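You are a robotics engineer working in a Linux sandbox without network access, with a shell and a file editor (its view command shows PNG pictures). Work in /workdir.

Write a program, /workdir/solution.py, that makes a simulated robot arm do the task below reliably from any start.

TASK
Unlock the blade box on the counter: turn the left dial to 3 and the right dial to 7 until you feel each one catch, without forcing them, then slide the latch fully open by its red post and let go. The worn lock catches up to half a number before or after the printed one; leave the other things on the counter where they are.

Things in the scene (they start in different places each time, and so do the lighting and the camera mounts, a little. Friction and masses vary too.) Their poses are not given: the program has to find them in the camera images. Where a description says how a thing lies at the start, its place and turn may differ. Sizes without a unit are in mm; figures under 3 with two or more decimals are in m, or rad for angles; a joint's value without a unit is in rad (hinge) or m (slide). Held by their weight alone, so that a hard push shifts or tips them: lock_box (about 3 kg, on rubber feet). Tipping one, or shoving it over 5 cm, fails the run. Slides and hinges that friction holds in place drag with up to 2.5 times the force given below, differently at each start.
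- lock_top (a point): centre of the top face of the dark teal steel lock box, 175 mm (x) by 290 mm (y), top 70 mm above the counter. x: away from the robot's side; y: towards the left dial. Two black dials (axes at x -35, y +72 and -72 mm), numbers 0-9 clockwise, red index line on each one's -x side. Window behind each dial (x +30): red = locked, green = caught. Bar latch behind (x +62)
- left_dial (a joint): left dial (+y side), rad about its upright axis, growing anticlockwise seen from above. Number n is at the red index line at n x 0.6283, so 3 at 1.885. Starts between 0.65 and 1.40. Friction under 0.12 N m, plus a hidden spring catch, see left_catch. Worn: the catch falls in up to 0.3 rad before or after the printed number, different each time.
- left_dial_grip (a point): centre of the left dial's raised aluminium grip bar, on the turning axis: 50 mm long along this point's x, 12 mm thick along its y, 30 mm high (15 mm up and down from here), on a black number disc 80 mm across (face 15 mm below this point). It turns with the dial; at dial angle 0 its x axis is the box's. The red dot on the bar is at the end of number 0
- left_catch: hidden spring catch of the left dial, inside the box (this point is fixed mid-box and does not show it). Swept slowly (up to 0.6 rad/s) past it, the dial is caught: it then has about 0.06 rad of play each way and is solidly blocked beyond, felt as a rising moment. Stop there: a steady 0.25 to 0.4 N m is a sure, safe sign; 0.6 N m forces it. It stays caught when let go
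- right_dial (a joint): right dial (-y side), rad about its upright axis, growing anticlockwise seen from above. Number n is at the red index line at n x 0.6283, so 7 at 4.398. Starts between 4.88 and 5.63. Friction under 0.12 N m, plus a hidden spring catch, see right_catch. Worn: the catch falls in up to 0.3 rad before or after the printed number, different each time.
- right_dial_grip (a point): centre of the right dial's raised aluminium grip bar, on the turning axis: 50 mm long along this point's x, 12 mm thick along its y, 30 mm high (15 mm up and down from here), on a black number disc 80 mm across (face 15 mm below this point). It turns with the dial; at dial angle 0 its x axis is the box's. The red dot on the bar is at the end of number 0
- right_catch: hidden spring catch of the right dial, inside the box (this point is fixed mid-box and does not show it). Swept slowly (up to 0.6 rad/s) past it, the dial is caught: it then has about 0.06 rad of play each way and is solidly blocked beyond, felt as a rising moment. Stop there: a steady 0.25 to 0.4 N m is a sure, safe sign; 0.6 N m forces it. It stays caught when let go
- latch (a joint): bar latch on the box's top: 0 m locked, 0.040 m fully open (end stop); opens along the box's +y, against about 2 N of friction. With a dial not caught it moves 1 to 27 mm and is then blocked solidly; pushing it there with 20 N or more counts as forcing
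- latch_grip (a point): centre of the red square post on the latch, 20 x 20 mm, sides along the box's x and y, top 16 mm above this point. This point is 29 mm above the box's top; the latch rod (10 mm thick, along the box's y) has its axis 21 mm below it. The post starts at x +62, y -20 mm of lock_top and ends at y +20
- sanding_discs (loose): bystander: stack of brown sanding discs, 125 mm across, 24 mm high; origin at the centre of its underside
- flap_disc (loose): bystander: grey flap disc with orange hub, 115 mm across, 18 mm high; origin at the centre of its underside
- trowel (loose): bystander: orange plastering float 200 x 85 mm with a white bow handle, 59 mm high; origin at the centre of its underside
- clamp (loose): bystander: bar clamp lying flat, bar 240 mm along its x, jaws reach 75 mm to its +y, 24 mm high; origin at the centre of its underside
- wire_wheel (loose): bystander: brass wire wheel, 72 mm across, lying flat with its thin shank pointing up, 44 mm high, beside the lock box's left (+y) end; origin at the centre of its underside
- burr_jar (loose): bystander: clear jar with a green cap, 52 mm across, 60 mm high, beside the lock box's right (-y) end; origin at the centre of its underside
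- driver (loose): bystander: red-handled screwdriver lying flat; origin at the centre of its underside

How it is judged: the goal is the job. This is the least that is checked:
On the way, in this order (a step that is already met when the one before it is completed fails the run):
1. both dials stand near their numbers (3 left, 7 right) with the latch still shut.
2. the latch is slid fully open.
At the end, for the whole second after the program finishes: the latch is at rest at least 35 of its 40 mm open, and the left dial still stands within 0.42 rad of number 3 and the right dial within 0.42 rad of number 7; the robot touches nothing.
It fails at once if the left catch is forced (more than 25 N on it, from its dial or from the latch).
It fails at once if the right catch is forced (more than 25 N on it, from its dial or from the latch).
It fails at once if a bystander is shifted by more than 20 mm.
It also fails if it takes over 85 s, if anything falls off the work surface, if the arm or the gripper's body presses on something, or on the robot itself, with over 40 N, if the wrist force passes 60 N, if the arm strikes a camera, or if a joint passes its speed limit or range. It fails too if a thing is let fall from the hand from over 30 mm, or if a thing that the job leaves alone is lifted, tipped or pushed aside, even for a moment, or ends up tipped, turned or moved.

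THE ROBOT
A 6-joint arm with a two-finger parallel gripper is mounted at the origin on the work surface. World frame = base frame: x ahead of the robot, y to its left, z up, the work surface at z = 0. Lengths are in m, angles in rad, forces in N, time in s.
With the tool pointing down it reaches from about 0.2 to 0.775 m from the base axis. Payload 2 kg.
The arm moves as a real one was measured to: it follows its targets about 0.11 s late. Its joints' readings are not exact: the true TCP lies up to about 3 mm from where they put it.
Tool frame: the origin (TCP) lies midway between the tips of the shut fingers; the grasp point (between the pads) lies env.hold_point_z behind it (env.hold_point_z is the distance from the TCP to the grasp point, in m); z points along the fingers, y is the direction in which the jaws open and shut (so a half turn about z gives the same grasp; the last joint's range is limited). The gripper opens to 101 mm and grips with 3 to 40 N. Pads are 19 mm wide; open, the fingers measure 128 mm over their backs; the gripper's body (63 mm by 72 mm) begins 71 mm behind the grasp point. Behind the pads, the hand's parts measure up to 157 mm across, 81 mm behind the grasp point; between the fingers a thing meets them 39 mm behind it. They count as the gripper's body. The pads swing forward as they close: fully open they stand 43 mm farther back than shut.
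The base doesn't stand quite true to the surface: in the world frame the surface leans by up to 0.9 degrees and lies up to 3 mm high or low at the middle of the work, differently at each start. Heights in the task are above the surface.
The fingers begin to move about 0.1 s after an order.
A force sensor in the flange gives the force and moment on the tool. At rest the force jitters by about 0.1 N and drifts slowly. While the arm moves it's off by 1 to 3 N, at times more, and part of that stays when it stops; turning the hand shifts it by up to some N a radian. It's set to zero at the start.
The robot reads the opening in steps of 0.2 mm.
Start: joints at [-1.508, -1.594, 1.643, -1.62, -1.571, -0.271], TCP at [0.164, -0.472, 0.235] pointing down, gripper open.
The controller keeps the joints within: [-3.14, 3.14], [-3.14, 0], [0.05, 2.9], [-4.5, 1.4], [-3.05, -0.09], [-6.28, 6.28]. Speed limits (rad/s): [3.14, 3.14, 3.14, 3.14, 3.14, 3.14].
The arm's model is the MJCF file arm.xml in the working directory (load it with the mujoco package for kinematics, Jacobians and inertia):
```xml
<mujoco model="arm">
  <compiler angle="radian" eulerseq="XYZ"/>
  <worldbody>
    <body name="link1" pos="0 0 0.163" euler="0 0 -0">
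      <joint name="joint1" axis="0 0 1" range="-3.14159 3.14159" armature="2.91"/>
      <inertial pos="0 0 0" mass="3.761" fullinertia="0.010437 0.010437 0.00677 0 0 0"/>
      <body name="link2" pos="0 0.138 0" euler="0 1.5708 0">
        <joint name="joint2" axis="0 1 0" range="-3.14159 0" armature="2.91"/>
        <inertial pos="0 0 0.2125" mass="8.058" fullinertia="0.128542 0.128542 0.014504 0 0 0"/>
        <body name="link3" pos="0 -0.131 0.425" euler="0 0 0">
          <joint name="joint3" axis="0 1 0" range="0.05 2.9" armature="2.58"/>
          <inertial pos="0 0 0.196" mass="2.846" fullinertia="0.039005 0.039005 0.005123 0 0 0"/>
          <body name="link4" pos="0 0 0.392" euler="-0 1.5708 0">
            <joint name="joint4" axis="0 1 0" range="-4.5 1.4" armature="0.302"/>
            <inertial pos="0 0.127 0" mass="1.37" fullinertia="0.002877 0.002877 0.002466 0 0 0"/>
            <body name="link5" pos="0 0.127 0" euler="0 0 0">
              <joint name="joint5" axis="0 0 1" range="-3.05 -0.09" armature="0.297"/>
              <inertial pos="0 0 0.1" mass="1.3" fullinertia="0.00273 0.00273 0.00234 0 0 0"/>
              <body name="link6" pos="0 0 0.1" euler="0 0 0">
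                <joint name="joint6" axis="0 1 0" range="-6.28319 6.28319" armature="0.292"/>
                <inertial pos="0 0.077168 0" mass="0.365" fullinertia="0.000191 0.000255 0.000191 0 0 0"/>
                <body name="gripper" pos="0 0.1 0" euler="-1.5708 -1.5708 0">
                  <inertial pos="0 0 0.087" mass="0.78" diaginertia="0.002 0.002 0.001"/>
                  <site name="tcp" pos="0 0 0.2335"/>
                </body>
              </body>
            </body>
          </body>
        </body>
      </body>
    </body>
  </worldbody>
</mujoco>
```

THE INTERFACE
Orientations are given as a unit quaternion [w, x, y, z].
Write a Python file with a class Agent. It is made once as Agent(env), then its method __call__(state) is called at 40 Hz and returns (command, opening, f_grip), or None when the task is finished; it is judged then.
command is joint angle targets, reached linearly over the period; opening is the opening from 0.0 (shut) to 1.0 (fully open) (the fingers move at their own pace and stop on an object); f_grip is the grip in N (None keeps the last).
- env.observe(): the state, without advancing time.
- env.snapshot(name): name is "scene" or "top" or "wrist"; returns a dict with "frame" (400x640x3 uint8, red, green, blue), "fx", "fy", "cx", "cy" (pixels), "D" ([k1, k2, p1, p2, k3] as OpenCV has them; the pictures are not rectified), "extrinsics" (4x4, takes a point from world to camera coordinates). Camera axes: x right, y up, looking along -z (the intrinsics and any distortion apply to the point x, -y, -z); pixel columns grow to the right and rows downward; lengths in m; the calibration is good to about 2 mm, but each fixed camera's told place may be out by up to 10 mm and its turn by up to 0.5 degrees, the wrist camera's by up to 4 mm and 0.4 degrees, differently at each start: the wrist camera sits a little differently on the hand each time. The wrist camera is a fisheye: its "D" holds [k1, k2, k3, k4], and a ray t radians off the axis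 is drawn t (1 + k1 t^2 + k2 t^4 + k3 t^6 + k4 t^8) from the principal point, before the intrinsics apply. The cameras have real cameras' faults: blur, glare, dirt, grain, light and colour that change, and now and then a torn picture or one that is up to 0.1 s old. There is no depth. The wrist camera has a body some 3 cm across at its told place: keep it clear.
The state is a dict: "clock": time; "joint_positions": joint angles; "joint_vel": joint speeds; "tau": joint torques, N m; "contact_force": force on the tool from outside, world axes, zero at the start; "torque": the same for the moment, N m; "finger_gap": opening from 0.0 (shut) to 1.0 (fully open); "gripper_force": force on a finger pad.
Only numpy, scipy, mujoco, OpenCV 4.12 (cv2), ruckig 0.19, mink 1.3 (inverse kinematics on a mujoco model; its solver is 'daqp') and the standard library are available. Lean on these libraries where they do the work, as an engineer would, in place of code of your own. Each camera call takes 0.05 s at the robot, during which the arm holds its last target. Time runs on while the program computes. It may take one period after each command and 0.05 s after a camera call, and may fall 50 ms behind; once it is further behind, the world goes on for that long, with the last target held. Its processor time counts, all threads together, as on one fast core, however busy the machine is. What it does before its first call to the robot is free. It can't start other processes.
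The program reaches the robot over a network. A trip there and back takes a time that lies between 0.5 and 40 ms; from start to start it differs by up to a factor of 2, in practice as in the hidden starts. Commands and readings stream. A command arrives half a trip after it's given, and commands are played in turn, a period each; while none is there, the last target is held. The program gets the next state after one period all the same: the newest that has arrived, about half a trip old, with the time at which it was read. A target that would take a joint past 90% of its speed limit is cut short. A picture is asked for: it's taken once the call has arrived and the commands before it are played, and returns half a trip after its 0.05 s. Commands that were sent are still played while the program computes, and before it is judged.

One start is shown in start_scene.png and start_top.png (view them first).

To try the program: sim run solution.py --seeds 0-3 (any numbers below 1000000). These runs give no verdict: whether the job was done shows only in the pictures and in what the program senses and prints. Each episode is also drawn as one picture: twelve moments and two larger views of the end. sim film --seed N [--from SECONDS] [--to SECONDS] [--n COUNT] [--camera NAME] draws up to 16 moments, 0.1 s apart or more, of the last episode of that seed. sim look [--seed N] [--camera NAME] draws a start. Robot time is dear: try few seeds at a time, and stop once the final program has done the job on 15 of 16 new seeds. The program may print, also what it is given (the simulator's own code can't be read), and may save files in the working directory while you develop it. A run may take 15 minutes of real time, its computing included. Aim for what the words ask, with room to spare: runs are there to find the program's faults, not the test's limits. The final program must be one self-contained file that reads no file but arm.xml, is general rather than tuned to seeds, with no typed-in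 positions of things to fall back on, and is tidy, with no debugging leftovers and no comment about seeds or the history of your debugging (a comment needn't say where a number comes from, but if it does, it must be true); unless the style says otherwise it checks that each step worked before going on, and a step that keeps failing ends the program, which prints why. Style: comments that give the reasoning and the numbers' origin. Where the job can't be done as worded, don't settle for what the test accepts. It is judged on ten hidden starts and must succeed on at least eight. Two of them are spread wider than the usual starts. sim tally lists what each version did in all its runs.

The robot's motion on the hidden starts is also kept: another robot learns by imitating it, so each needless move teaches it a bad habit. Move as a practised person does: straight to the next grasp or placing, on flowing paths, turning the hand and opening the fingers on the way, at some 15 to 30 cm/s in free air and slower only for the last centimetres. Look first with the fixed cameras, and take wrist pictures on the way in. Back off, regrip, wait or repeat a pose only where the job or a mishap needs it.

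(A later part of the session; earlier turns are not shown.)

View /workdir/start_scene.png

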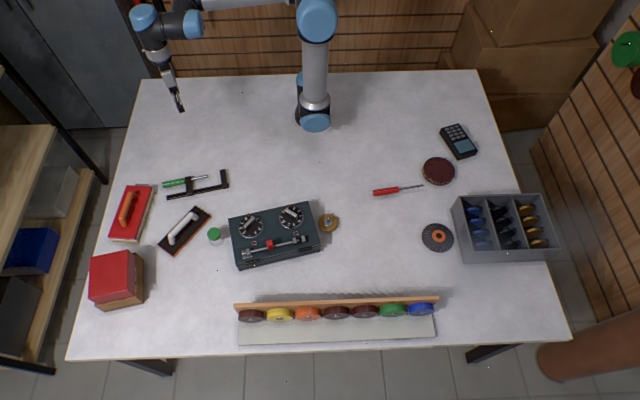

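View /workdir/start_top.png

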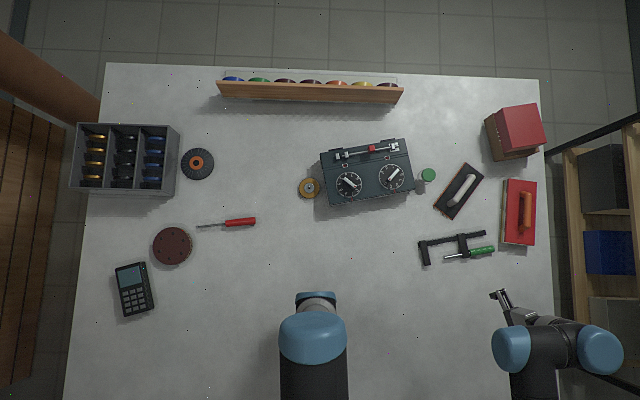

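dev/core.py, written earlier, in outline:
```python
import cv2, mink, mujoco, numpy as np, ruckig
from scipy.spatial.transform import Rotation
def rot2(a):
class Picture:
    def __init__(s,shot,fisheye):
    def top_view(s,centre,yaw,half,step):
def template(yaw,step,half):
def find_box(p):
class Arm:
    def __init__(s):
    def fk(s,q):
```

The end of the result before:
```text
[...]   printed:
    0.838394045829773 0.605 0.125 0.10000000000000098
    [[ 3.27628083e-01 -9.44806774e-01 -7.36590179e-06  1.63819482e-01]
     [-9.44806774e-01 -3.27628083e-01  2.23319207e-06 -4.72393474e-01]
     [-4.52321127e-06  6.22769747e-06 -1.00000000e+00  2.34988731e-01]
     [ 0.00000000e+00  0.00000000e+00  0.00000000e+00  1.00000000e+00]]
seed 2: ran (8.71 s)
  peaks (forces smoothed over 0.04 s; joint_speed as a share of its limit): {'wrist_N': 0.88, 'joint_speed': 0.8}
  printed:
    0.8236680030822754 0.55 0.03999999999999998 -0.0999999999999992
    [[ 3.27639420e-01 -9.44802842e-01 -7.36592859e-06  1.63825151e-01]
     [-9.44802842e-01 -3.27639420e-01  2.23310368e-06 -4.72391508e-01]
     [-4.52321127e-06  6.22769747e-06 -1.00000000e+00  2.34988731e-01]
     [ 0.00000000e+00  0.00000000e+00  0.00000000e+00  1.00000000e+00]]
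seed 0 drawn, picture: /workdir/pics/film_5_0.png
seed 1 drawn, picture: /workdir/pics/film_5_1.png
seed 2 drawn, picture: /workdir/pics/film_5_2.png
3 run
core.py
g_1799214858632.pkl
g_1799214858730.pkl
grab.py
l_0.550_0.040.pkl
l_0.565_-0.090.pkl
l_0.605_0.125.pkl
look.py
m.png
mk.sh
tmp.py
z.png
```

```bash
cd /workdir; python -c "
import cv2,numpy as np,pickle,glob
R=[]
for f in sorted(glob.glob('dev/l_*.pkl')):
    d=pickle.load(open(f,'rb')); R.append(np.hstack([w[0]['frame'] for w in d['w']]))
cv2.imwrite('dev/m.png',np.vstack(R)[...,::-1])
"
```

View /workdir/dev/m.png

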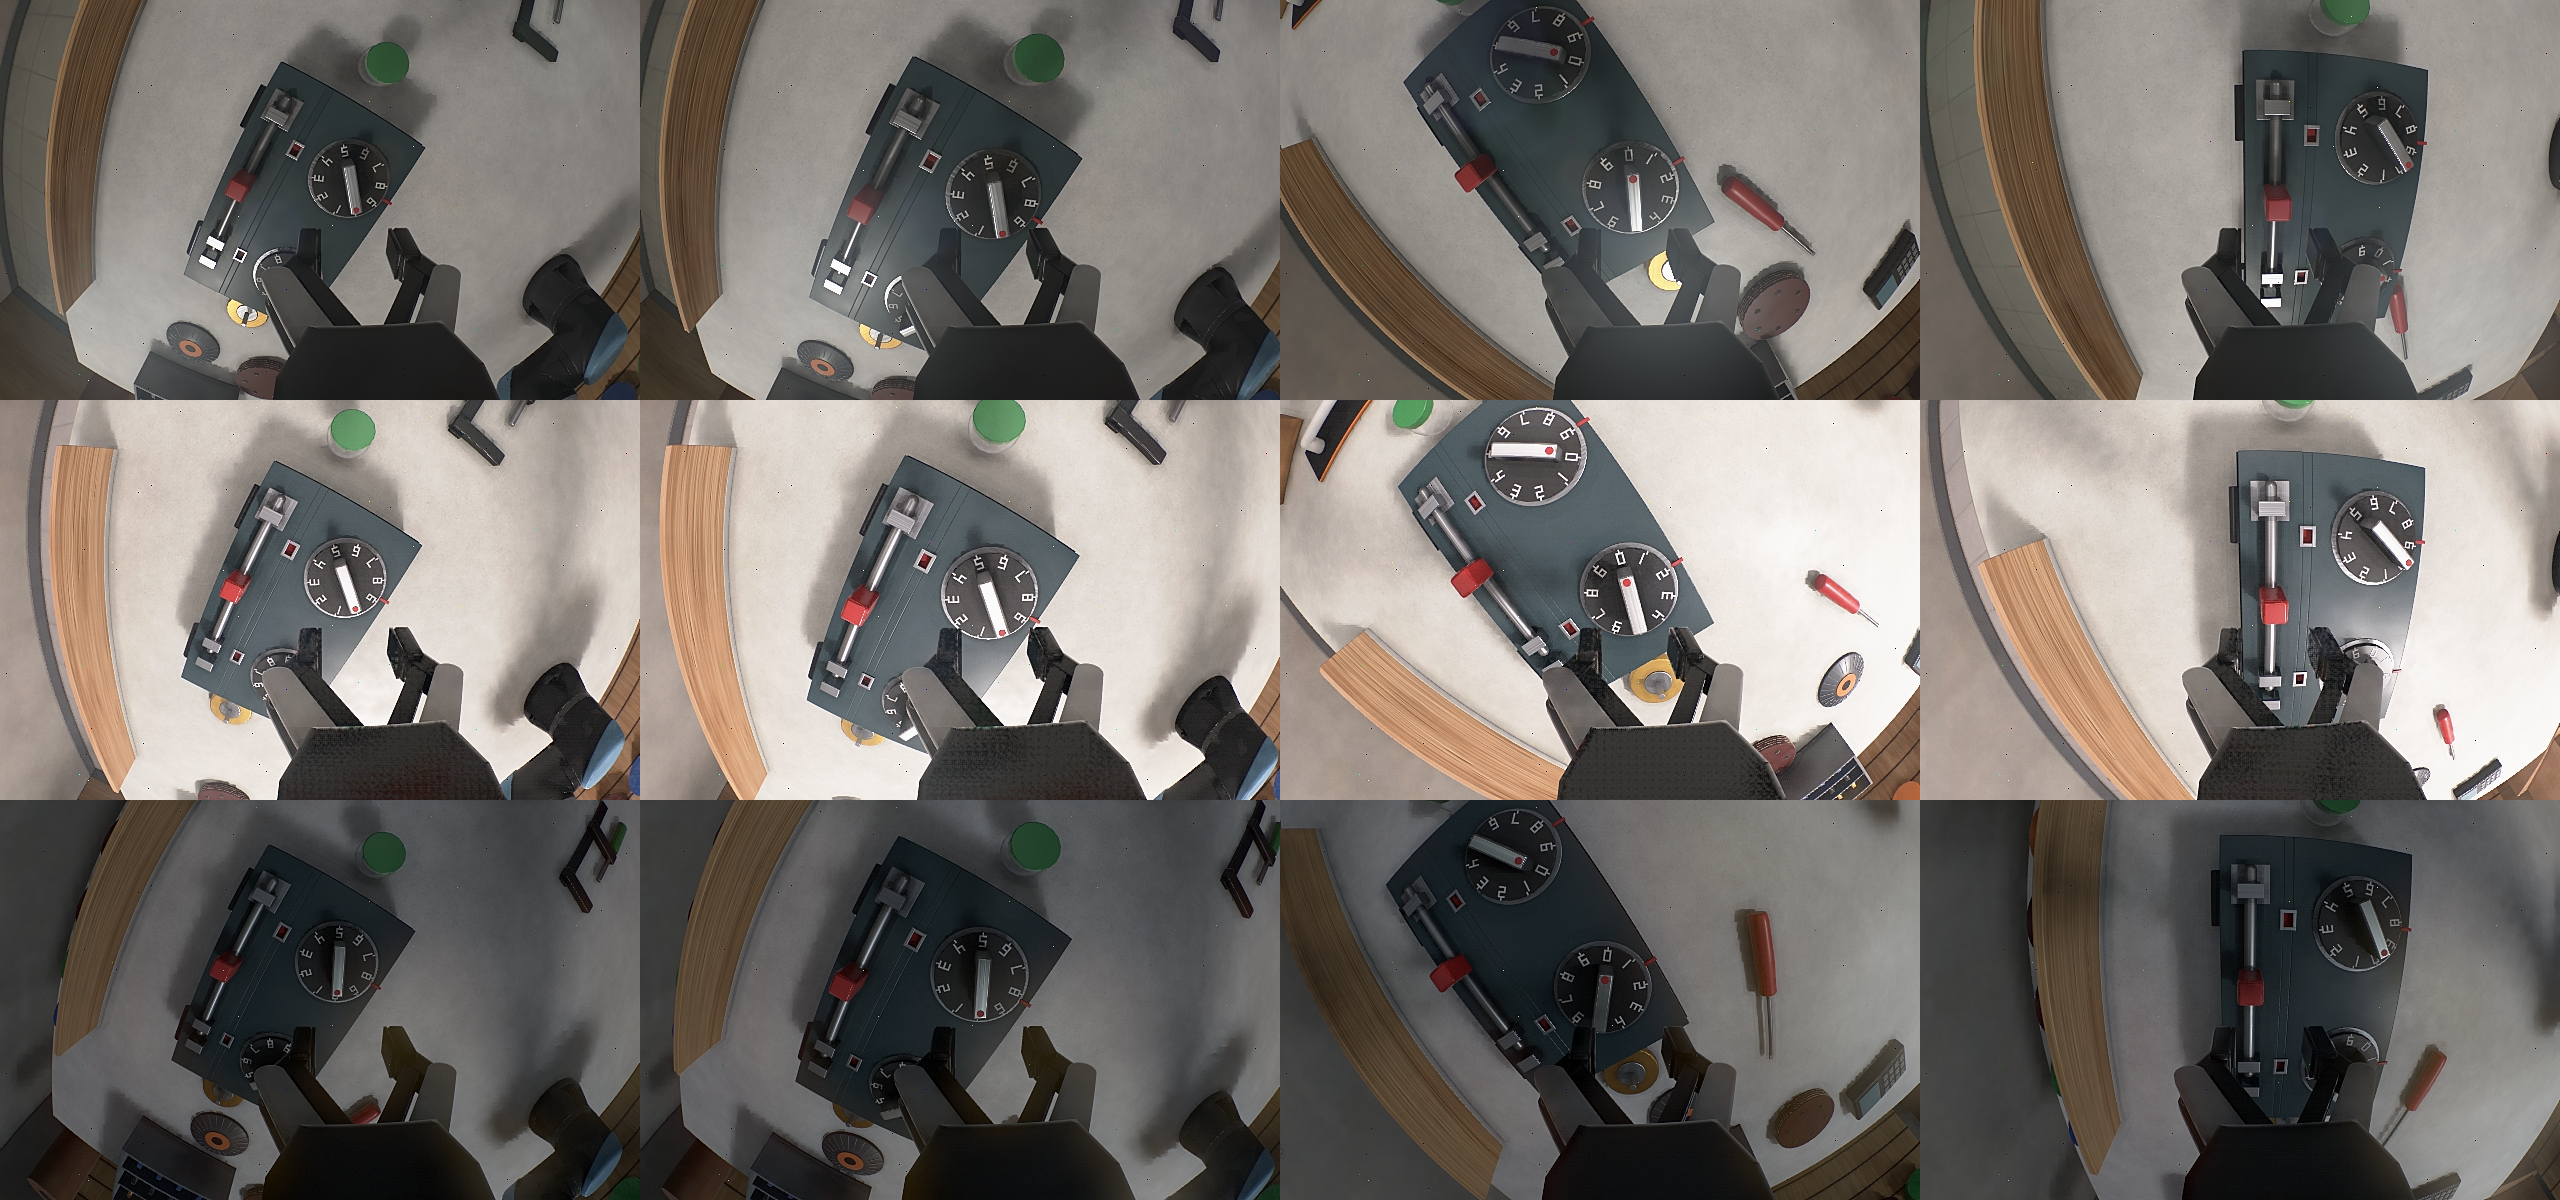

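```bash
cd /workdir; cat > dev/v.py <<'E'
from core import *
import pickle,glob
R=[]
for f in sorted(glob.glob('dev/l_*.pkl')):
    d=pickle.load(open(f,'rb')); x,y,a=d['box']
    R.append(np.hstack([Picture(w[0],True).top_view((x,y,.075),a,(.11,.16),.0004)[::-1,::-1] for w in d['w'][1:3]]))
cv2.imwrite('dev/m.png',np.vstack(R)[...,::-1])
E
python dev/v.py
```

View /workdir/dev/m.png

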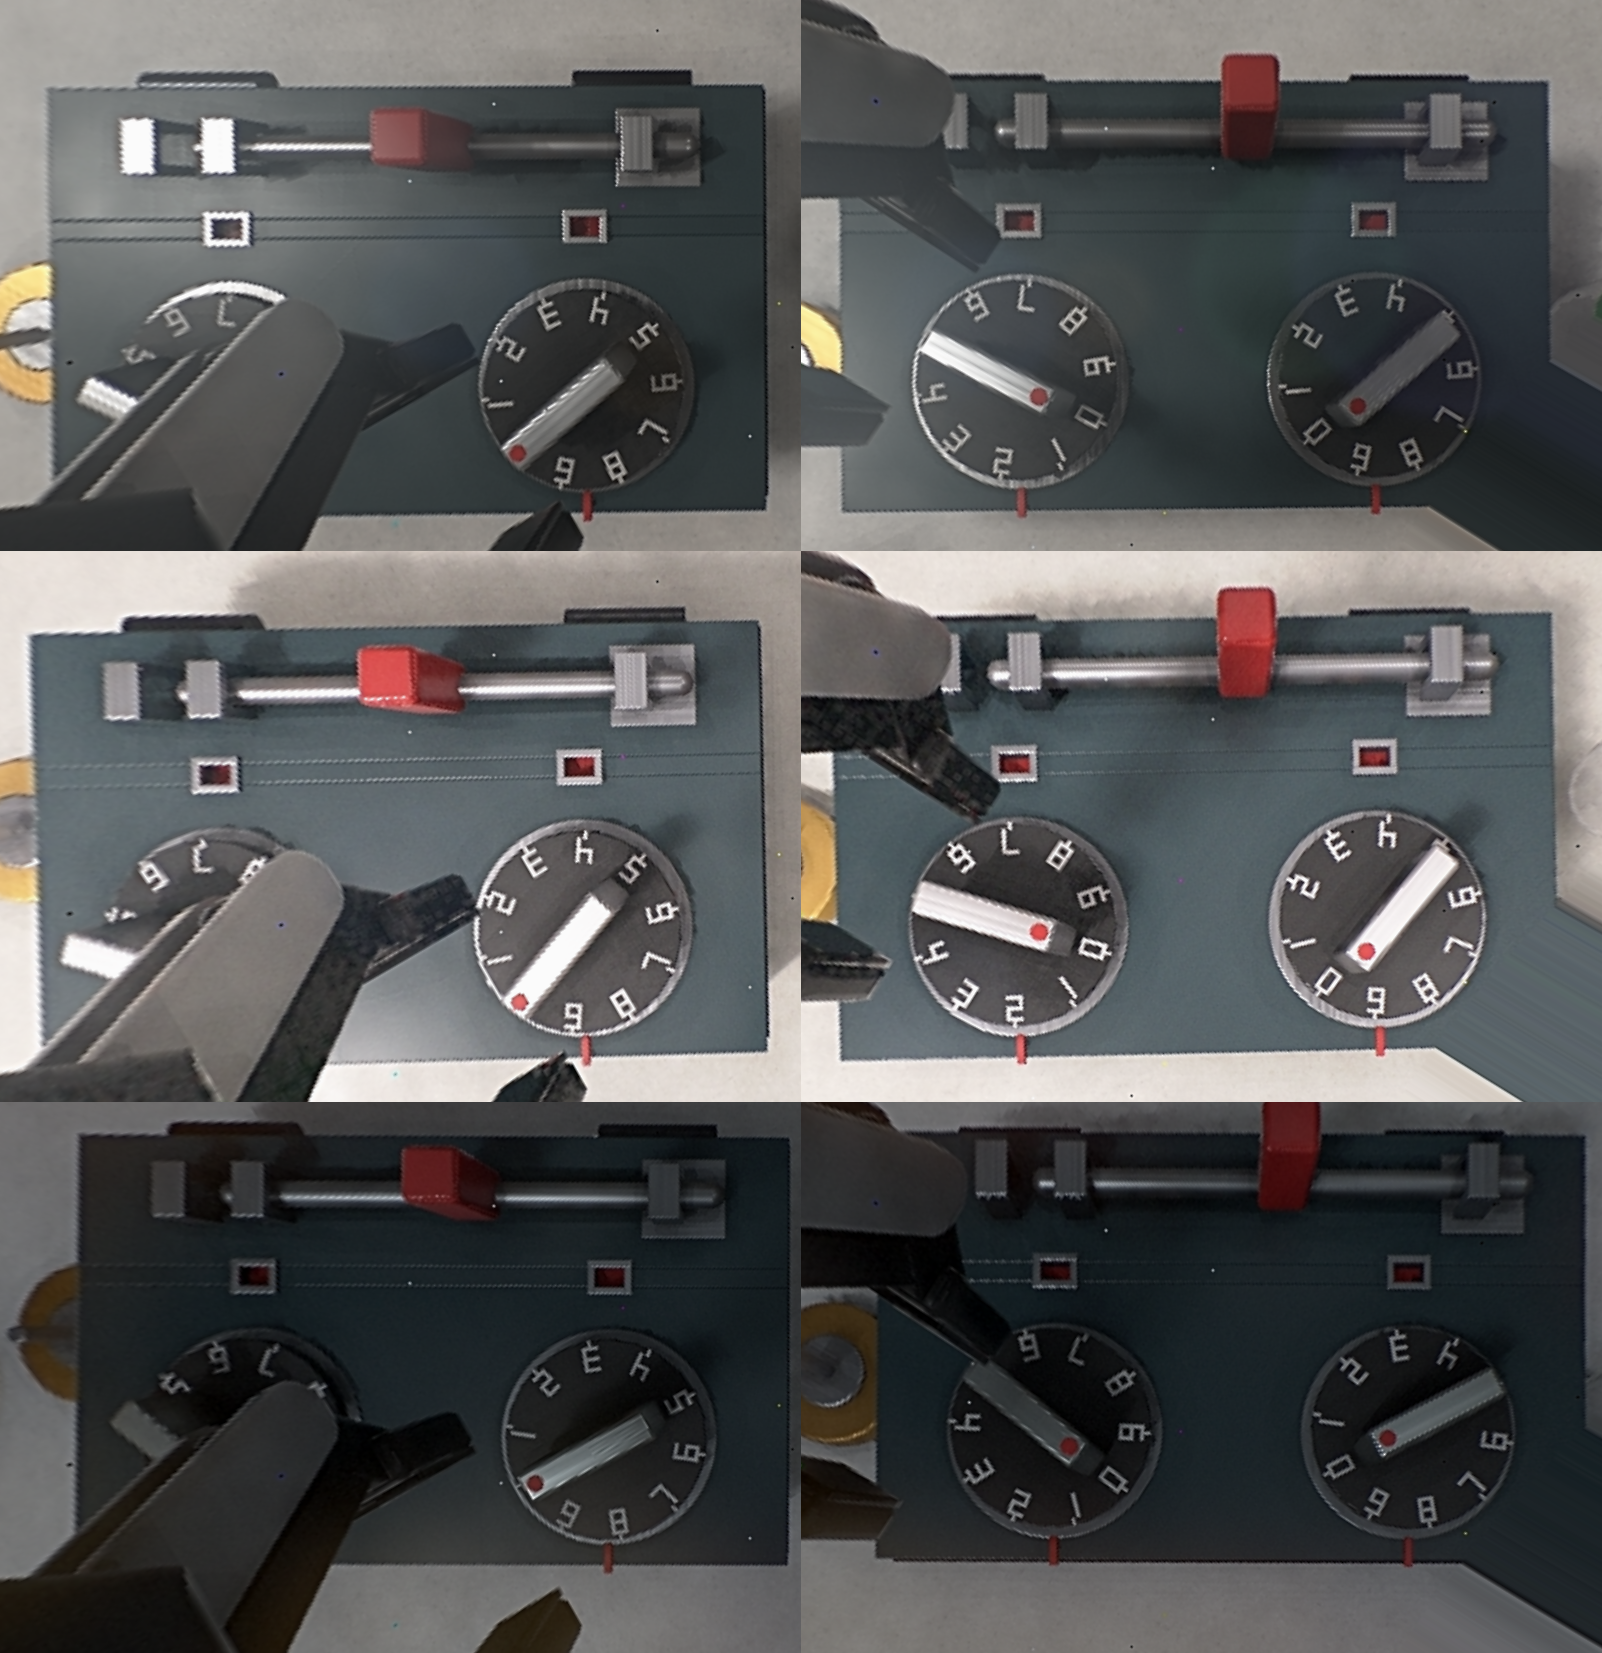

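```bash
cd /workdir; cat > dev/v.py <<'E'
from core import *
import pickle,glob
d=pickle.load(open('dev/l_0.565_-0.090.pkl','rb')); x,y,a=d['box']
R=[]
for w,(px,py) in ((d['w'][1],(583,928-551)),(d['w'][2],(1378-801,919-551))):
    c=np.array([x,y])+rot2(a)@[(275-py)*.0004,(400-px)*.0004]
    v=Picture(w[0],True).top_view((*c,.075),a,(.05,.05),.0001)[::-1,::-1].copy()
    for r in (250,300,350,400): cv2.circle(v,(500,500),r,(0,255,0),1)
    R.append(v)
cv2.imwrite('dev/m.png',np.hstack(R)[...,::-1])
E
python dev/v.py
```

View /workdir/dev/m.png

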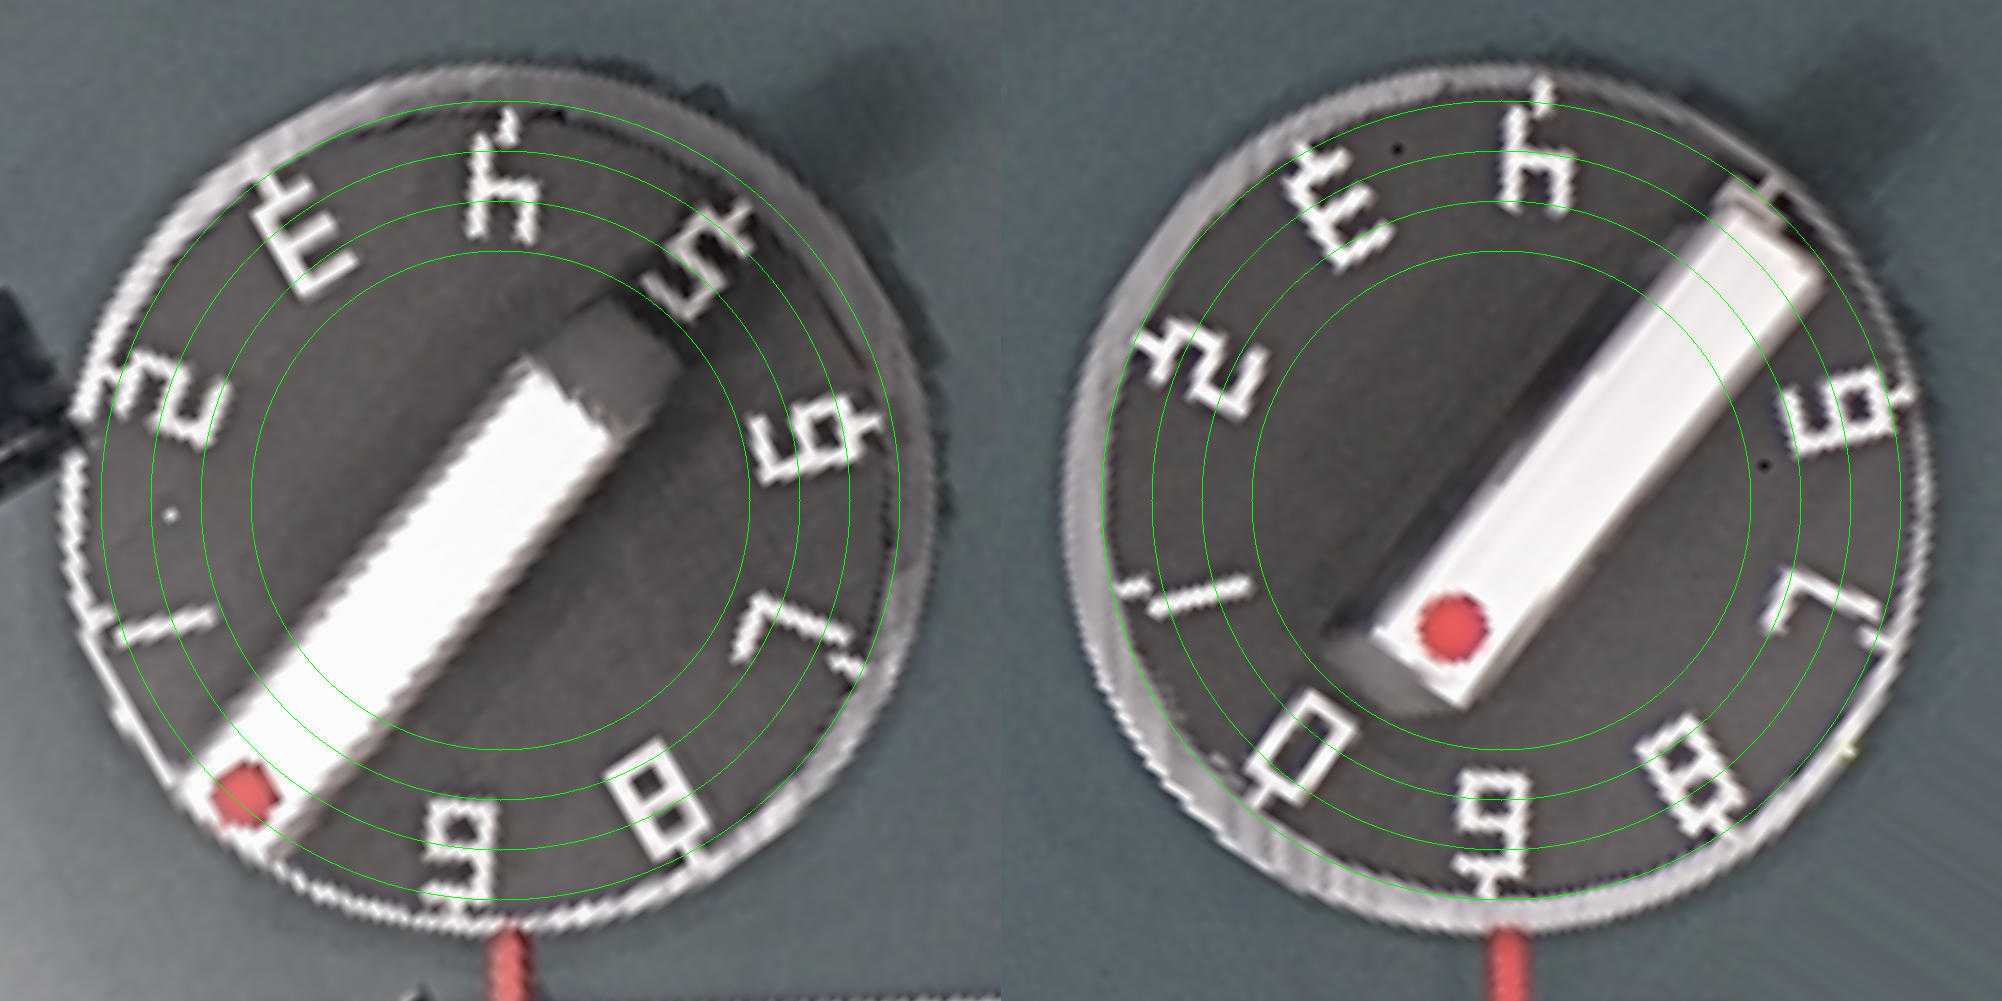

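```bash
cd /workdir; cat > dev/dial.py <<'E'
from core import *
import pickle,glob,time
SEG={'a':((0,1),(0,-1)),'b':((0,-1),(1,-1)),'c':((1,-1),(2,-1)),'d':((2,1),(2,-1)),'e':((1,1),(2,1)),'f':((0,1),(1,1)),'g':((1,1),(1,-1))}
DIG=['abcdef','bc','abged','abgcd','fgbc','afgcd','afgedc','abc','abcdefg','abfgcd']
def face(step,turn=0,r0=.027,r1=.036,w=.0026,half=.042,blur=.0006):
    n=2*round(half/step)+1
    g=(np.arange(n)-(n-1)/2)*step; P=np.stack(np.meshgrid(g,g,indexing='ij'),-1)
    t=np.zeros((n,n))
    for k,segs in enumerate(DIG):
        Q=P@rot2(turn-k*np.pi/5)
        L=[[(-r0-(r1-r0)*i/2,j*w) for i,j in SEG[s]] for s in segs]+[[(-r1,0),(-r1-.003,0)]]
        for a,b in L:
            d=np.linalg.norm(Q-np.clip(Q,np.minimum(a,b),np.maximum(a,b)),axis=-1)
            t=np.maximum(t,np.exp(-.5*(d/.0009)**2))
    Q=P@rot2(turn); r=np.linalg.norm(P,axis=-1)
    m=(r>.024)&(r<.038)&(abs(Q[...,1])>.011)
    return t.astype(np.float32),m.astype(np.uint8)
def strokes(v,step):
    g=cv2.cvtColor(v,cv2.COLOR_RGB2GRAY); k=2*round(.003/step)+1
    return cv2.morphologyEx(g,cv2.MORPH_TOPHAT,np.ones((k,k),np.uint8)).astype(np.float32)
C=[(a,)+face(.001,a) for a in np.arange(-.3,.31,.04)]
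def coarse(p,c,yaw):
    v=strokes(p.top_view(c,yaw,(.072,.072),.001),.001); best=(-1,)
    for a,t,m in C:
        r=cv2.matchTemplate(v,t*m,cv2.TM_CCOEFF_NORMED); _,sc,_,(j,i)=cv2.minMaxLoc(r)
        if sc>best[0]: best=(sc,np.r_[c[:2]+rot2(yaw)@[(i-30)*.001,(j-30)*.001],c[2]],yaw+a)
    return best
def fine(p,c,yaw,F):
    t,m=F; st=.0005; n=(len(t)-1)/2
    for _ in range(2):
        v=strokes(p.top_view(c,yaw,(.042,.042),st),st)
        sc,W=cv2.findTransformECC(v,t,np.eye(2,3,dtype=np.float32),cv2.MOTION_AFFINE,(3,15,1e-4),m,5)
        W=cv2.invertAffineTransform(W).astype(float); A=W[::-1,1::-1]; d=((W@[n,n,1])-n)[::-1]*st
        s=np.sqrt(np.linalg.det(A)); seen=np.r_[c[:2]+rot2(yaw)@d,c[2]]
        c=p.eye+(seen-p.eye)/s; yaw+=np.arctan2(A[1,0]-A[0,1],A[0,0]+A[1,1])
    return sc,c,yaw
if __name__=='__main__':
  np.set_printoptions(precision=4,suppress=True)
  g={'0.550_0.040':(5.45,1.3),'0.565_-0.090':(5.6,1.3),'0.605_0.125':(5.15,.85)}
  for kw in (dict(),dict(r0=.0275),dict(r0=.0265),dict(w=.0024),dict(w=.0028)):
   F=face(.0005,**kw); print(kw); S=[]
   for k,(ar,al) in g.items():
    d=pickle.load(open(f'dev/l_{k}.pkl','rb')); x,y,a=d['box']; o=[]
    for i,by,an in ((0,-.072,ar),(1,-.072,ar),(3,-.072,ar),(2,-.072,ar),(2,.072,al)):
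        p=Picture(d['w'][i][0],True); c=np.r_[np.array([x,y])+rot2(a)@[-.035,by],.08]
        t0=time.time(); s0,c,yw=coarse(p,c,a+an);t1=time.time(); sc,c,yw=fine(p,c,yw,F); o.append(c); S.append(sc)
        if not kw: print(k,i,round(s0,2),round(sc,3),c,round(yw-a,3),round(t1-t0,3),round(time.time()-t1,3))
    print(' spacing',np.linalg.norm(o[-1]-o[-2]))
   print(np.mean(S))
E
python dev/dial.py
```

```text
{}
0.550_0.040 0 0.56 0.913 [ 0.4996 -0.0306  0.0866] 5.433 0.111 0.058
0.550_0.040 1 0.55 0.901 [ 0.4996 -0.0307  0.0851] 5.433 0.087 0.063
0.550_0.040 3 0.62 0.9 [ 0.5032 -0.0292  0.0848] 5.434 0.091 0.064
0.550_0.040 2 0.65 0.913 [ 0.5016 -0.0244  0.0835] 5.43 0.077 0.058
0.550_0.040 2 0.42 0.911 [0.5143 0.1144 0.087 ] 1.104 0.074 0.054
 spacing 0.13943123177541691
0.565_-0.090 0 0.46 0.922 [ 0.5061 -0.15    0.0904] 5.585 0.085 0.042
0.565_-0.090 1 0.43 0.914 [ 0.5056 -0.1502  0.0888] 5.586 0.081 0.05
0.565_-0.090 3 0.49 0.922 [ 0.5089 -0.15    0.0871] 5.587 0.077 0.05
0.565_-0.090 2 0.45 0.924 [ 0.5084 -0.1447  0.0881] 5.582 0.075 0.034
0.565_-0.090 2 0.45 0.918 [ 0.5466 -0.0107  0.09  ] 1.279 0.075 0.044
 spacing 0.13935979732234874
0.605_0.125 0 0.46 0.916 [0.5908 0.039  0.0875] 5.19 0.086 0.053
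0.605_0.125 1 0.44 0.91 [0.5905 0.0387 0.0859] 5.191 0.088 0.057
0.605_0.125 3 0.44 0.821 [0.5943 0.0384 0.0852] 5.191 0.083 0.068
0.605_0.125 2 0.58 0.923 [0.591  0.0413 0.0847] 5.192 0.082 0.058
0.605_0.125 2 0.61 0.904 [0.5775 0.1803 0.0854] 0.876 0.074 0.062
 spacing 0.1396237698559228
0.9074125582859308
{'r0': 0.0275}
 spacing 0.1405422136177262
 spacing 0.14044257987498818
 spacing 0.14072400280298664
0.9303056802912215
{'r0': 0.0265}
 spacing 0.13838598360689341
 spacing 0.1383423279273668
 spacing 0.1386159194409598
0.8695213267189874
{'w': 0.0024}
 spacing 0.1392422775005774
 spacing 0.13915873103629287
 spacing 0.13941760018390564
0.9252915553248957
{'w': 0.0028}
 spacing 0.13960989396716542
 spacing 0.1395474310410866
 spacing 0.13980601280909835
0.8791559797069234
```

```bash
cd /workdir; sed -i 's/for kw in (dict(),.*$/for kw in [dict(r0=a,r1=b,w=w) for a,b,w in [(.0285,.0372,.0025),(.0285,.0375,.0025),(.0287,.0373,.0025),(.029,.037,.0025),(.0287,.0373,.0023),(.0283,.0377,.0023)]]:/; s/if not kw: print/if kw["r0"]==.029: print/' dev/dial.py; python dev/dial.py
```

```text
{'r0': 0.0285, 'r1': 0.0372, 'w': 0.0025}
 spacing 0.14512588201228402
 spacing 0.14503202398711526
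 spacing 0.14527853295876988
0.952407475405032
{'r0': 0.0285, 'r1': 0.0375, 'w': 0.0025}
 spacing 0.14561320679996342
 spacing 0.14556619171116555
 spacing 0.14578177953396299
0.950329773939888
{'r0': 0.0287, 'r1': 0.0373, 'w': 0.0025}
 spacing 0.1458466728231889
 spacing 0.14579178223699787
 spacing 0.14600494834351738
0.9542344319851827
{'r0': 0.029, 'r1': 0.037, 'w': 0.0025}
0.550_0.040 0 0.56 0.947 [ 0.4966 -0.0271  0.0725] 5.436 0.087 0.072
0.550_0.040 1 0.55 0.939 [ 0.4966 -0.0272  0.0735] 5.436 0.085 0.072
0.550_0.040 3 0.62 0.937 [ 0.4976 -0.0269  0.0732] 5.438 0.084 0.095
0.550_0.040 2 0.65 0.951 [ 0.5026 -0.0273  0.0718] 5.433 0.084 0.076
0.550_0.040 2 0.42 0.952 [0.5159 0.1183 0.0753] 1.107 0.085 0.065
 spacing 0.14623132451687634
0.565_-0.090 0 0.46 0.962 [ 0.504  -0.146   0.0763] 5.588 0.083 0.059
0.565_-0.090 1 0.43 0.957 [ 0.5035 -0.1462  0.0771] 5.589 0.084 0.065
0.565_-0.090 3 0.49 0.96 [ 0.5039 -0.1466  0.0754] 5.59 0.084 0.059
0.565_-0.090 2 0.45 0.961 [ 0.5089 -0.1478  0.0764] 5.585 0.083 0.077
0.565_-0.090 2 0.45 0.956 [ 0.549  -0.0072  0.0785] 1.282 0.084 0.064
 spacing 0.14614854257542859
0.605_0.125 0 0.46 0.957 [0.5881 0.0415 0.0733] 5.194 0.082 0.07
0.605_0.125 1 0.44 0.95 [0.5879 0.0413 0.0741] 5.194 0.082 0.07
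0.605_0.125 3 0.44 0.88 [0.5893 0.0391 0.0734] 5.194 0.083 0.095
0.605_0.125 2 0.58 0.959 [0.5935 0.0382 0.0729] 5.195 0.085 0.117
0.605_0.125 2 0.61 0.941 [0.5794 0.1839 0.0738] 0.879 0.082 0.07
 spacing 0.14638557639330568
0.9473992434553212
{'r0': 0.0287, 'r1': 0.0373, 'w': 0.0023}
 spacing 0.14566362068785427
 spacing 0.14560665799251196
 spacing 0.14582070876997333
0.9565863121803815
{'r0': 0.0283, 'r1': 0.0377, 'w': 0.0023}
 spacing 0.1451720085392219
 spacing 0.1451064680059562
 spacing 0.1453358802106202
0.9453003009903215
```

```bash
cd /workdir; cat > solution.py <<'E'
"""Unlock the blade box: turn each dial until its catch is felt, then slide the latch open."""
from dataclasses import dataclass

import cv2
import mink
import mujoco
import numpy as np
import ruckig

cv2.setNumThreads(1)
DT = 1 / 40

BOX_HALF = (0.0875, 0.145)
BOX_TOP = 0.070
DIAL_X, DIAL_Y = -0.035, 0.072
FACE_Z = 0.078
BAR_HEIGHT = 0.030
POST = np.array([0.062, -0.020])
LATCH_TRAVEL = 0.040
WEAR = 0.3
FULL_GAP = 0.101


class Failure(Exception):
    """A step that cannot be completed; the message says why."""


def rot2(angle):
    c, s = np.cos(angle), np.sin(angle)
    return np.array([[c, -s], [s, c]])


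def grid(half, step):
    g = np.arange(-round(half / step), round(half / step) + 1) * step
    return np.stack(np.meshgrid(g, g, indexing="ij"), axis=-1)


@dataclass
class Dial:
    name: str
    side: int
    start: tuple
    number: float
    sense: int
    centre: np.ndarray = None
    heading: float = 0.0


class Picture:
    def __init__(self, env, camera):
        shot = env.snapshot(camera)
        self.rgb = shot["frame"]
        self.lens = cv2.fisheye if camera == "wrist" else cv2
        self.K = np.array([[shot["fx"], 0, shot["cx"]], [0, shot["fy"], shot["cy"]], [0, 0, 1.0]])
        self.D = np.asarray(shot["D"], float)
        pose = np.diag([1.0, -1.0, -1.0]) @ np.asarray(shot["extrinsics"])[:3]
        self.R = pose[:, :3]
        self.eye = -self.R.T @ pose[:, 3]

    def plan(self, centre, heading, half, step):
        n = round(half / step)
        axes = np.vstack([rot2(heading), [0, 0]]) * step
        corner = centre - axes @ [n, n]
        rays = self.R @ np.c_[axes[:, 1], axes[:, 0], corner - self.eye]
        maps = self.lens.initUndistortRectifyMap(
            self.K, self.D, np.linalg.inv(rays), np.eye(3), (2 * n + 1, 2 * n + 1), cv2.CV_32FC1)
        return cv2.remap(self.rgb, *maps, cv2.INTER_LINEAR, borderMode=cv2.BORDER_REPLICATE)


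def grey(rgb):
    return cv2.cvtColor(rgb, cv2.COLOR_RGB2GRAY).astype(np.float32)


def best_match(image, templates, step):
    found = []
    for angle, template in templates:
        scores = cv2.matchTemplate(image, template, cv2.TM_CCOEFF_NORMED)
        _, score, _, (col, row) = cv2.minMaxLoc(scores)
        found.append((score, (np.array([row, col]) - (len(scores) - 1) / 2) * step, angle))
    return max(found, key=lambda match: match[0])


def draw_box(yaw):
    x, y = np.moveaxis(grid(0.170, 0.00125) @ rot2(yaw), -1, 0)
    r = np.hypot(x - DIAL_X, abs(y) - DIAL_Y)
    image = np.ones(x.shape, np.float32)
    image[(abs(x) < BOX_HALF[0]) & (abs(y) < BOX_HALF[1])] = 0.3
    image[r < 0.042] = 0.8
    image[r < 0.039] = 0.2
    image[r < 0.012] = 0.7
    image[(abs(x - POST[0]) < 0.005) & (abs(y) < 0.11)] = 0.8
    return cv2.blur(image, (5, 5))[::4, ::4].copy()


def draw_bar(turn):
    x, y = np.moveaxis(grid(0.021, 0.0005) @ rot2(turn), -1, 0)
    bar = ((abs(x) < 0.025) & (abs(y) < 0.006)).astype(np.float32)
    return cv2.GaussianBlur(bar, (0, 0), 3)[::2, ::2].copy()


def draw_numbers(turn, step):
    segments = dict(a=(0, 1, 0, -1), b=(0, -1, 1, -1), c=(1, -1, 2, -1), d=(2, 1, 2, -1),
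                    e=(1, 1, 2, 1), f=(0, 1, 1, 1), g=(1, 1, 1, -1), t=(2, 0, 2.7, 0))
    digits = "abcdef bc abdeg abcdg bcfg acdfg acdefg abc abcdefg abcdfg".split()
    points = grid(0.042, step) @ rot2(turn)
    distance = np.full(points.shape[:2], np.inf)
    for number, digit in enumerate(digits):
        local = points @ rot2(-number * np.pi / 5)
        for name in digit + "t":
            ends = np.reshape(segments[name], (2, 2)) * [-0.0043, 0.0024] - [0.0283, 0]
            nearest = np.clip(local, ends.min(0), ends.max(0))
            distance = np.minimum(distance, np.linalg.norm(local - nearest, axis=-1))
    r = np.linalg.norm(points, axis=-1)
    mask = ((r > 0.024) & (r < 0.039) & (abs(points[..., 1]) > 0.011)).astype(np.uint8)
    return np.exp(-0.5 * (distance / 0.0009) ** 2).astype(np.float32), mask


def thin_lines(rgb, step):
    size = 2 * round(0.003 / step) + 1
    return cv2.morphologyEx(grey(rgb), cv2.MORPH_TOPHAT, np.ones((size, size), np.uint8))


class Vision:
    def __init__(self):
        self.boxes = [(a, draw_box(a)) for a in np.arange(-1.2, 1.21, 0.06)]
        self.bars = [(a, draw_bar(a)) for a in np.arange(-0.51, 0.52, 0.03)]
        self.rings = [(a, np.multiply(*draw_numbers(a, 0.001))) for a in np.arange(-0.2, 0.21, 0.05)]
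        self.ring, self.ring_mask = draw_numbers(0.0, 0.0005)

    def find_box(self, picture, dials):
        middle = np.array([0.5, 0.0, FACE_Z])
        score, shift, yaw = best_match(grey(picture.plan(middle, 0, 0.5, 0.005)), self.boxes, 0.005)
        if score < 0.6:
            return None
        for dial in dials:
            xy = middle[:2] + shift + rot2(yaw) @ [DIAL_X, dial.side * DIAL_Y]
            heading = yaw + np.mean(dial.start)
            view = picture.plan(np.r_[xy, FACE_Z + BAR_HEIGHT], heading, 0.031, 0.001)
            score, offset, turn = best_match(grey(view), self.bars, 0.001)
            if score < 0.5:
                return None
            dial.centre, dial.heading = np.r_[xy, FACE_Z], heading + turn
        return yaw

    def read_dial(self, picture, centre, heading):
        view = thin_lines(picture.plan(centre, heading, 0.072, 0.001), 0.001)
        found = []
        for i in range(0, len(self.rings), 3):
            found.append(best_match(view, self.rings[i:i + 3], 0.001))
            yield
        _, shift, turn = max(found, key=lambda match: match[0])
        centre, heading = centre + np.r_[rot2(heading) @ shift, 0], heading + turn
        step, middle = 0.0005, (len(self.ring) - 1) / 2
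        for _ in range(3):
            view = thin_lines(picture.plan(centre, heading, 0.042, step), step)
            try:
                score, warp = cv2.findTransformECC(
                    view, self.ring, np.eye(2, 3, dtype=np.float32), cv2.MOTION_AFFINE,
                    (cv2.TERM_CRITERIA_COUNT, 5, 0), self.ring_mask, 5)
            except cv2.error:
                return None
            warp = cv2.invertAffineTransform(warp).astype(float)
            shift = (warp @ [middle, middle, 1] - middle)[::-1] * step
            (a, b), (c, d) = warp[::-1, 1::-1]
            seen = centre + np.r_[rot2(heading) @ shift, 0]
            centre = picture.eye + (seen - picture.eye) / np.sqrt(abs(a * d - b * c))
            heading += np.arctan2(c - b, a + d)
            yield
        self.score = score
        return (centre, heading) if score > 0.7 else None


class Hand:
    def __init__(self):
        model = mujoco.MjModel.from_xml_path("arm.xml")
        self.command = mink.Configuration(model)
        self.measured = mink.Configuration(model)
        self.task = mink.FrameTask("tcp", "site", position_cost=1.0, orientation_cost=1.0)
        self.strokes = []
        self.goal = self.pose = None

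    def sense(self, joints):
        self.measured.update(joints)
        T = self.measured.get_transform_frame_to_world("tcp", "site").as_matrix()
        self.actual = np.r_[T[:3, 3], np.arctan2(T[1, 0], T[0, 0])]
        if self.goal is None:
            self.command.update(joints)
            self.goal, self.pose = self.actual.copy(), self.actual.copy()
        self.actual[3] += 2 * np.pi * np.round((self.pose[3] - self.actual[3]) / (2 * np.pi))

    def move(self, delta, speed, turn_rate=1.5, ramp=0.25):
        delta = np.array(delta, float)
        span = max(np.linalg.norm(delta[:3]) / speed, abs(delta[3]) / turn_rate)
        request, profile = ruckig.InputParameter(1), ruckig.Trajectory(1)
        request.target_position = [span]
        request.max_velocity, request.max_acceleration = [1.0], [1.5 / ramp]
        request.max_jerk = [4.5 / ramp ** 2]
        if span > 1e-4:
            ruckig.Ruckig(1).calculate(request, profile)
            self.strokes.append([0.0, profile, span, delta])
            self.goal = self.goal + delta

    def halt(self):
        self.strokes, self.goal = [], self.pose.copy()

    def step(self):
        self.pose = self.goal.copy()
        for stroke in self.strokes:
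            stroke[0] += DT
            time, profile, span, delta = stroke
            self.pose -= delta * (1 - profile.at_time(min(time, profile.duration))[0][0] / span)
        self.strokes = [s for s in self.strokes if s[0] < s[1].duration]
        down = mink.SO3.from_z_radians(self.pose[3]) @ mink.SO3.from_x_radians(np.pi)
        self.task.set_target(mink.SE3.from_rotation_and_translation(down, self.pose[:3]))
        for _ in range(2):
            velocity = mink.solve_ik(self.command, [self.task], DT, "daqp", damping=1e-9)
            self.command.integrate_inplace(velocity, DT)
        return self.command.q


class Agent:
    def __init__(self, env):
        self.env = env
        self.vision, self.hand = Vision(), Hand()
        self.dials = [Dial("right", -1, (4.88, 5.63), 4.398, -1), Dial("left", 1, (0.65, 1.40), 1.885, 1)]
        self.gap, self.grip = FULL_GAP, 10.0
        self.job = self.unlock()
        self.tag = ""

    def __call__(self, state):
        self.state = state
        self.hand.sense(state["joint_positions"])
        try:
            next(self.job)
        except StopIteration:
            return None
        except Failure as failure:
            print("Stopped:", failure)
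            return None
        return self.hand.step(), self.gap / FULL_GAP, self.grip

    def wait(self, seconds):
        for _ in range(round(seconds / DT)):
            yield

    def finish(self):
        while self.hand.strokes:
            yield

    def unlock(self):
        hand = self.hand
        self.yaw = self.vision.find_box(Picture(self.env, "top"), self.dials)
        print(self.yaw, self.dials)
        for dial in self.dials:
            self.tag = "go"
            self.gap = 0.036
            offset = np.pi * np.round((hand.goal[3] - dial.heading) / np.pi)
            hand.move(np.r_[dial.centre[:2], 0.16, dial.heading + offset] - hand.goal, 0.3, ramp=0.4)
            yield from self.finish()
            yield from self.wait(0.2)
            old = dial.centre
            dial.centre, dial.heading = yield from self.vision.read_dial(Picture(self.env, "wrist"), dial.centre, dial.heading)
            print(self.vision.score, dial, dial.centre - old)
            self.tag = "down"
            hand.move(np.r_[dial.centre + [0, 0, 0.011], dial.heading + offset] - hand.goal, 0.1)
            yield from self.finish()
            yield from self.wait(0.3)
            self.tag = "close"
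            self.gap = 0.0
            m0 = self.state["torque"][2]
            yield from self.wait(1.2)
            self.tag = "turn"
            hand.move([0, 0, 0, self.yaw + offset + dial.number + dial.sense * 0.45 - hand.goal[3]], 0.1, 0.2)
            while hand.strokes and -dial.sense * (self.state["torque"][2] - m0) < 0.22:
                yield
            hand.halt()
            self.tag = "hold"
            yield from self.wait(0.7)
            print("angle", hand.actual[3] - offset - self.yaw)
            Picture(self.env, "wrist")
            self.tag = "open"
            self.gap = 0.036
            yield from self.wait(0.6)
            hand.move([0, 0, 0.06, 0], 0.15)
            yield from self.finish()
        right, left = self.dials
        d = left.centre - right.centre
        self.yaw = np.arctan2(-d[0], d[1])
        print("yaw", self.yaw, np.linalg.norm(d))
        post = (left.centre + right.centre) / 2 + np.r_[rot2(self.yaw) @ (POST - [DIAL_X, 0]), 0.019]
        self.tag = "go"
        self.gap = 0.044
        hand.move(np.r_[post[:2], hand.goal[2], self.yaw - np.pi / 2] - hand.goal, 0.3)
        yield from self.finish()
        yield from self.wait(0.2)
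        Picture(self.env, "wrist")
        hand.move([0, 0, post[2] - hand.goal[2], 0], 0.1)
        yield from self.finish()
        yield from self.wait(0.3)
        self.tag = "close"
        self.gap = 0.0
        yield from self.wait(1.2)
        self.tag = "slide"
        along = rot2(self.yaw)[:, 1]
        f0 = self.state["contact_force"].copy()
        hand.move([*along * 0.046, 0, 0], 0.02)
        while hand.strokes and -along @ (self.state["contact_force"] - f0)[:2] < 10:
            yield
        hand.halt()
        self.tag = "hold"
        yield from self.wait(0.5)
        Picture(self.env, "wrist")
        self.gap = 0.044
        yield from self.wait(0.6)
        hand.move([0, 0, 0.06, 0], 0.15)
        yield from self.finish()
        yield from self.wait(0.2)
        Picture(self.env, "wrist")
E
cat > dev/wrap.py <<'E'

import pickle, time, os
_A = Agent
class _Env:
    def __init__(s, env, a): s.e=env; s.a=a; s.hold_point_z=env.hold_point_z
    def observe(s): return s.e.observe()
    def snapshot(s, n):
        r=s.e.snapshot(n); s.a.shots.append((n,r,len(s.a.log))); return r
class Agent(_A):
    def __init__(s, env):
        s.log=[]; s.shots=[]
        super().__init__(_Env(env,s))
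    def __call__(s, st):
        t=time.process_time()
        r=super().__call__(st)
        g=s.job; names=[]
        while g is not None and getattr(g,'gi_frame',None): names.append(g.gi_code.co_name); g=g.gi_yieldfrom
        s.log.append(dict(st, pose=s.hand.pose.copy(), act=s.hand.actual.copy(), gap=s.gap, tag=getattr(s,'tag','/'.join(names[1:])), cpu=time.process_time()-t))
        if r is None:
            f='/workdir/dev/r_%d.pkl'%(time.time()*1000%1e9); print(f)
            pickle.dump(dict(log=s.log,shots=s.shots,yaw=s.yaw),open(f,'wb'))
        return r
E
cat > dev/run.sh <<'E'
cd /workdir; cat solution.py dev/wrap.py > dev/tmp.py; sim run dev/tmp.py --seeds $1
E
cat > dev/show.py <<'E'
import pickle,sys,numpy as np
d=pickle.load(open(sys.argv[1],'rb')); L=d['log']; k=int(sys.argv[2]) if len(sys.argv)>2 else 4
t0,t1=(float(sys.argv[3]),float(sys.argv[4])) if len(sys.argv)>3 else (0,999)
for l in L[::k]:
    if not t0<=l['clock']<=t1: continue
    a=l['act'][3]; R=np.array([[np.cos(a),np.sin(a),0],[-np.sin(a),np.cos(a),0],[0,0,1]])
    print('%6.2f'%l['clock'],'p %6.1f %6.1f %5.1f %6.3f'%(*l['pose'][:3]*1e3,l['pose'][3]),'a %6.1f %6.1f %5.1f %6.3f'%(*l['act'][:3]*1e3,a),'F %5.1f %5.1f %5.1f'%tuple(R@l['contact_force']),'M %5.2f %5.2f %6.3f'%tuple(R@l['torque']),'g %5.1f %4.1f'%(l['finger_gap']*101,l['gripper_force']),'%2.0f'%(l['cpu']*1e3),l['tag'])
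E
sh dev/run.sh 0; python dev/show.py $(ls -t dev/r_*|head -1) 4
```

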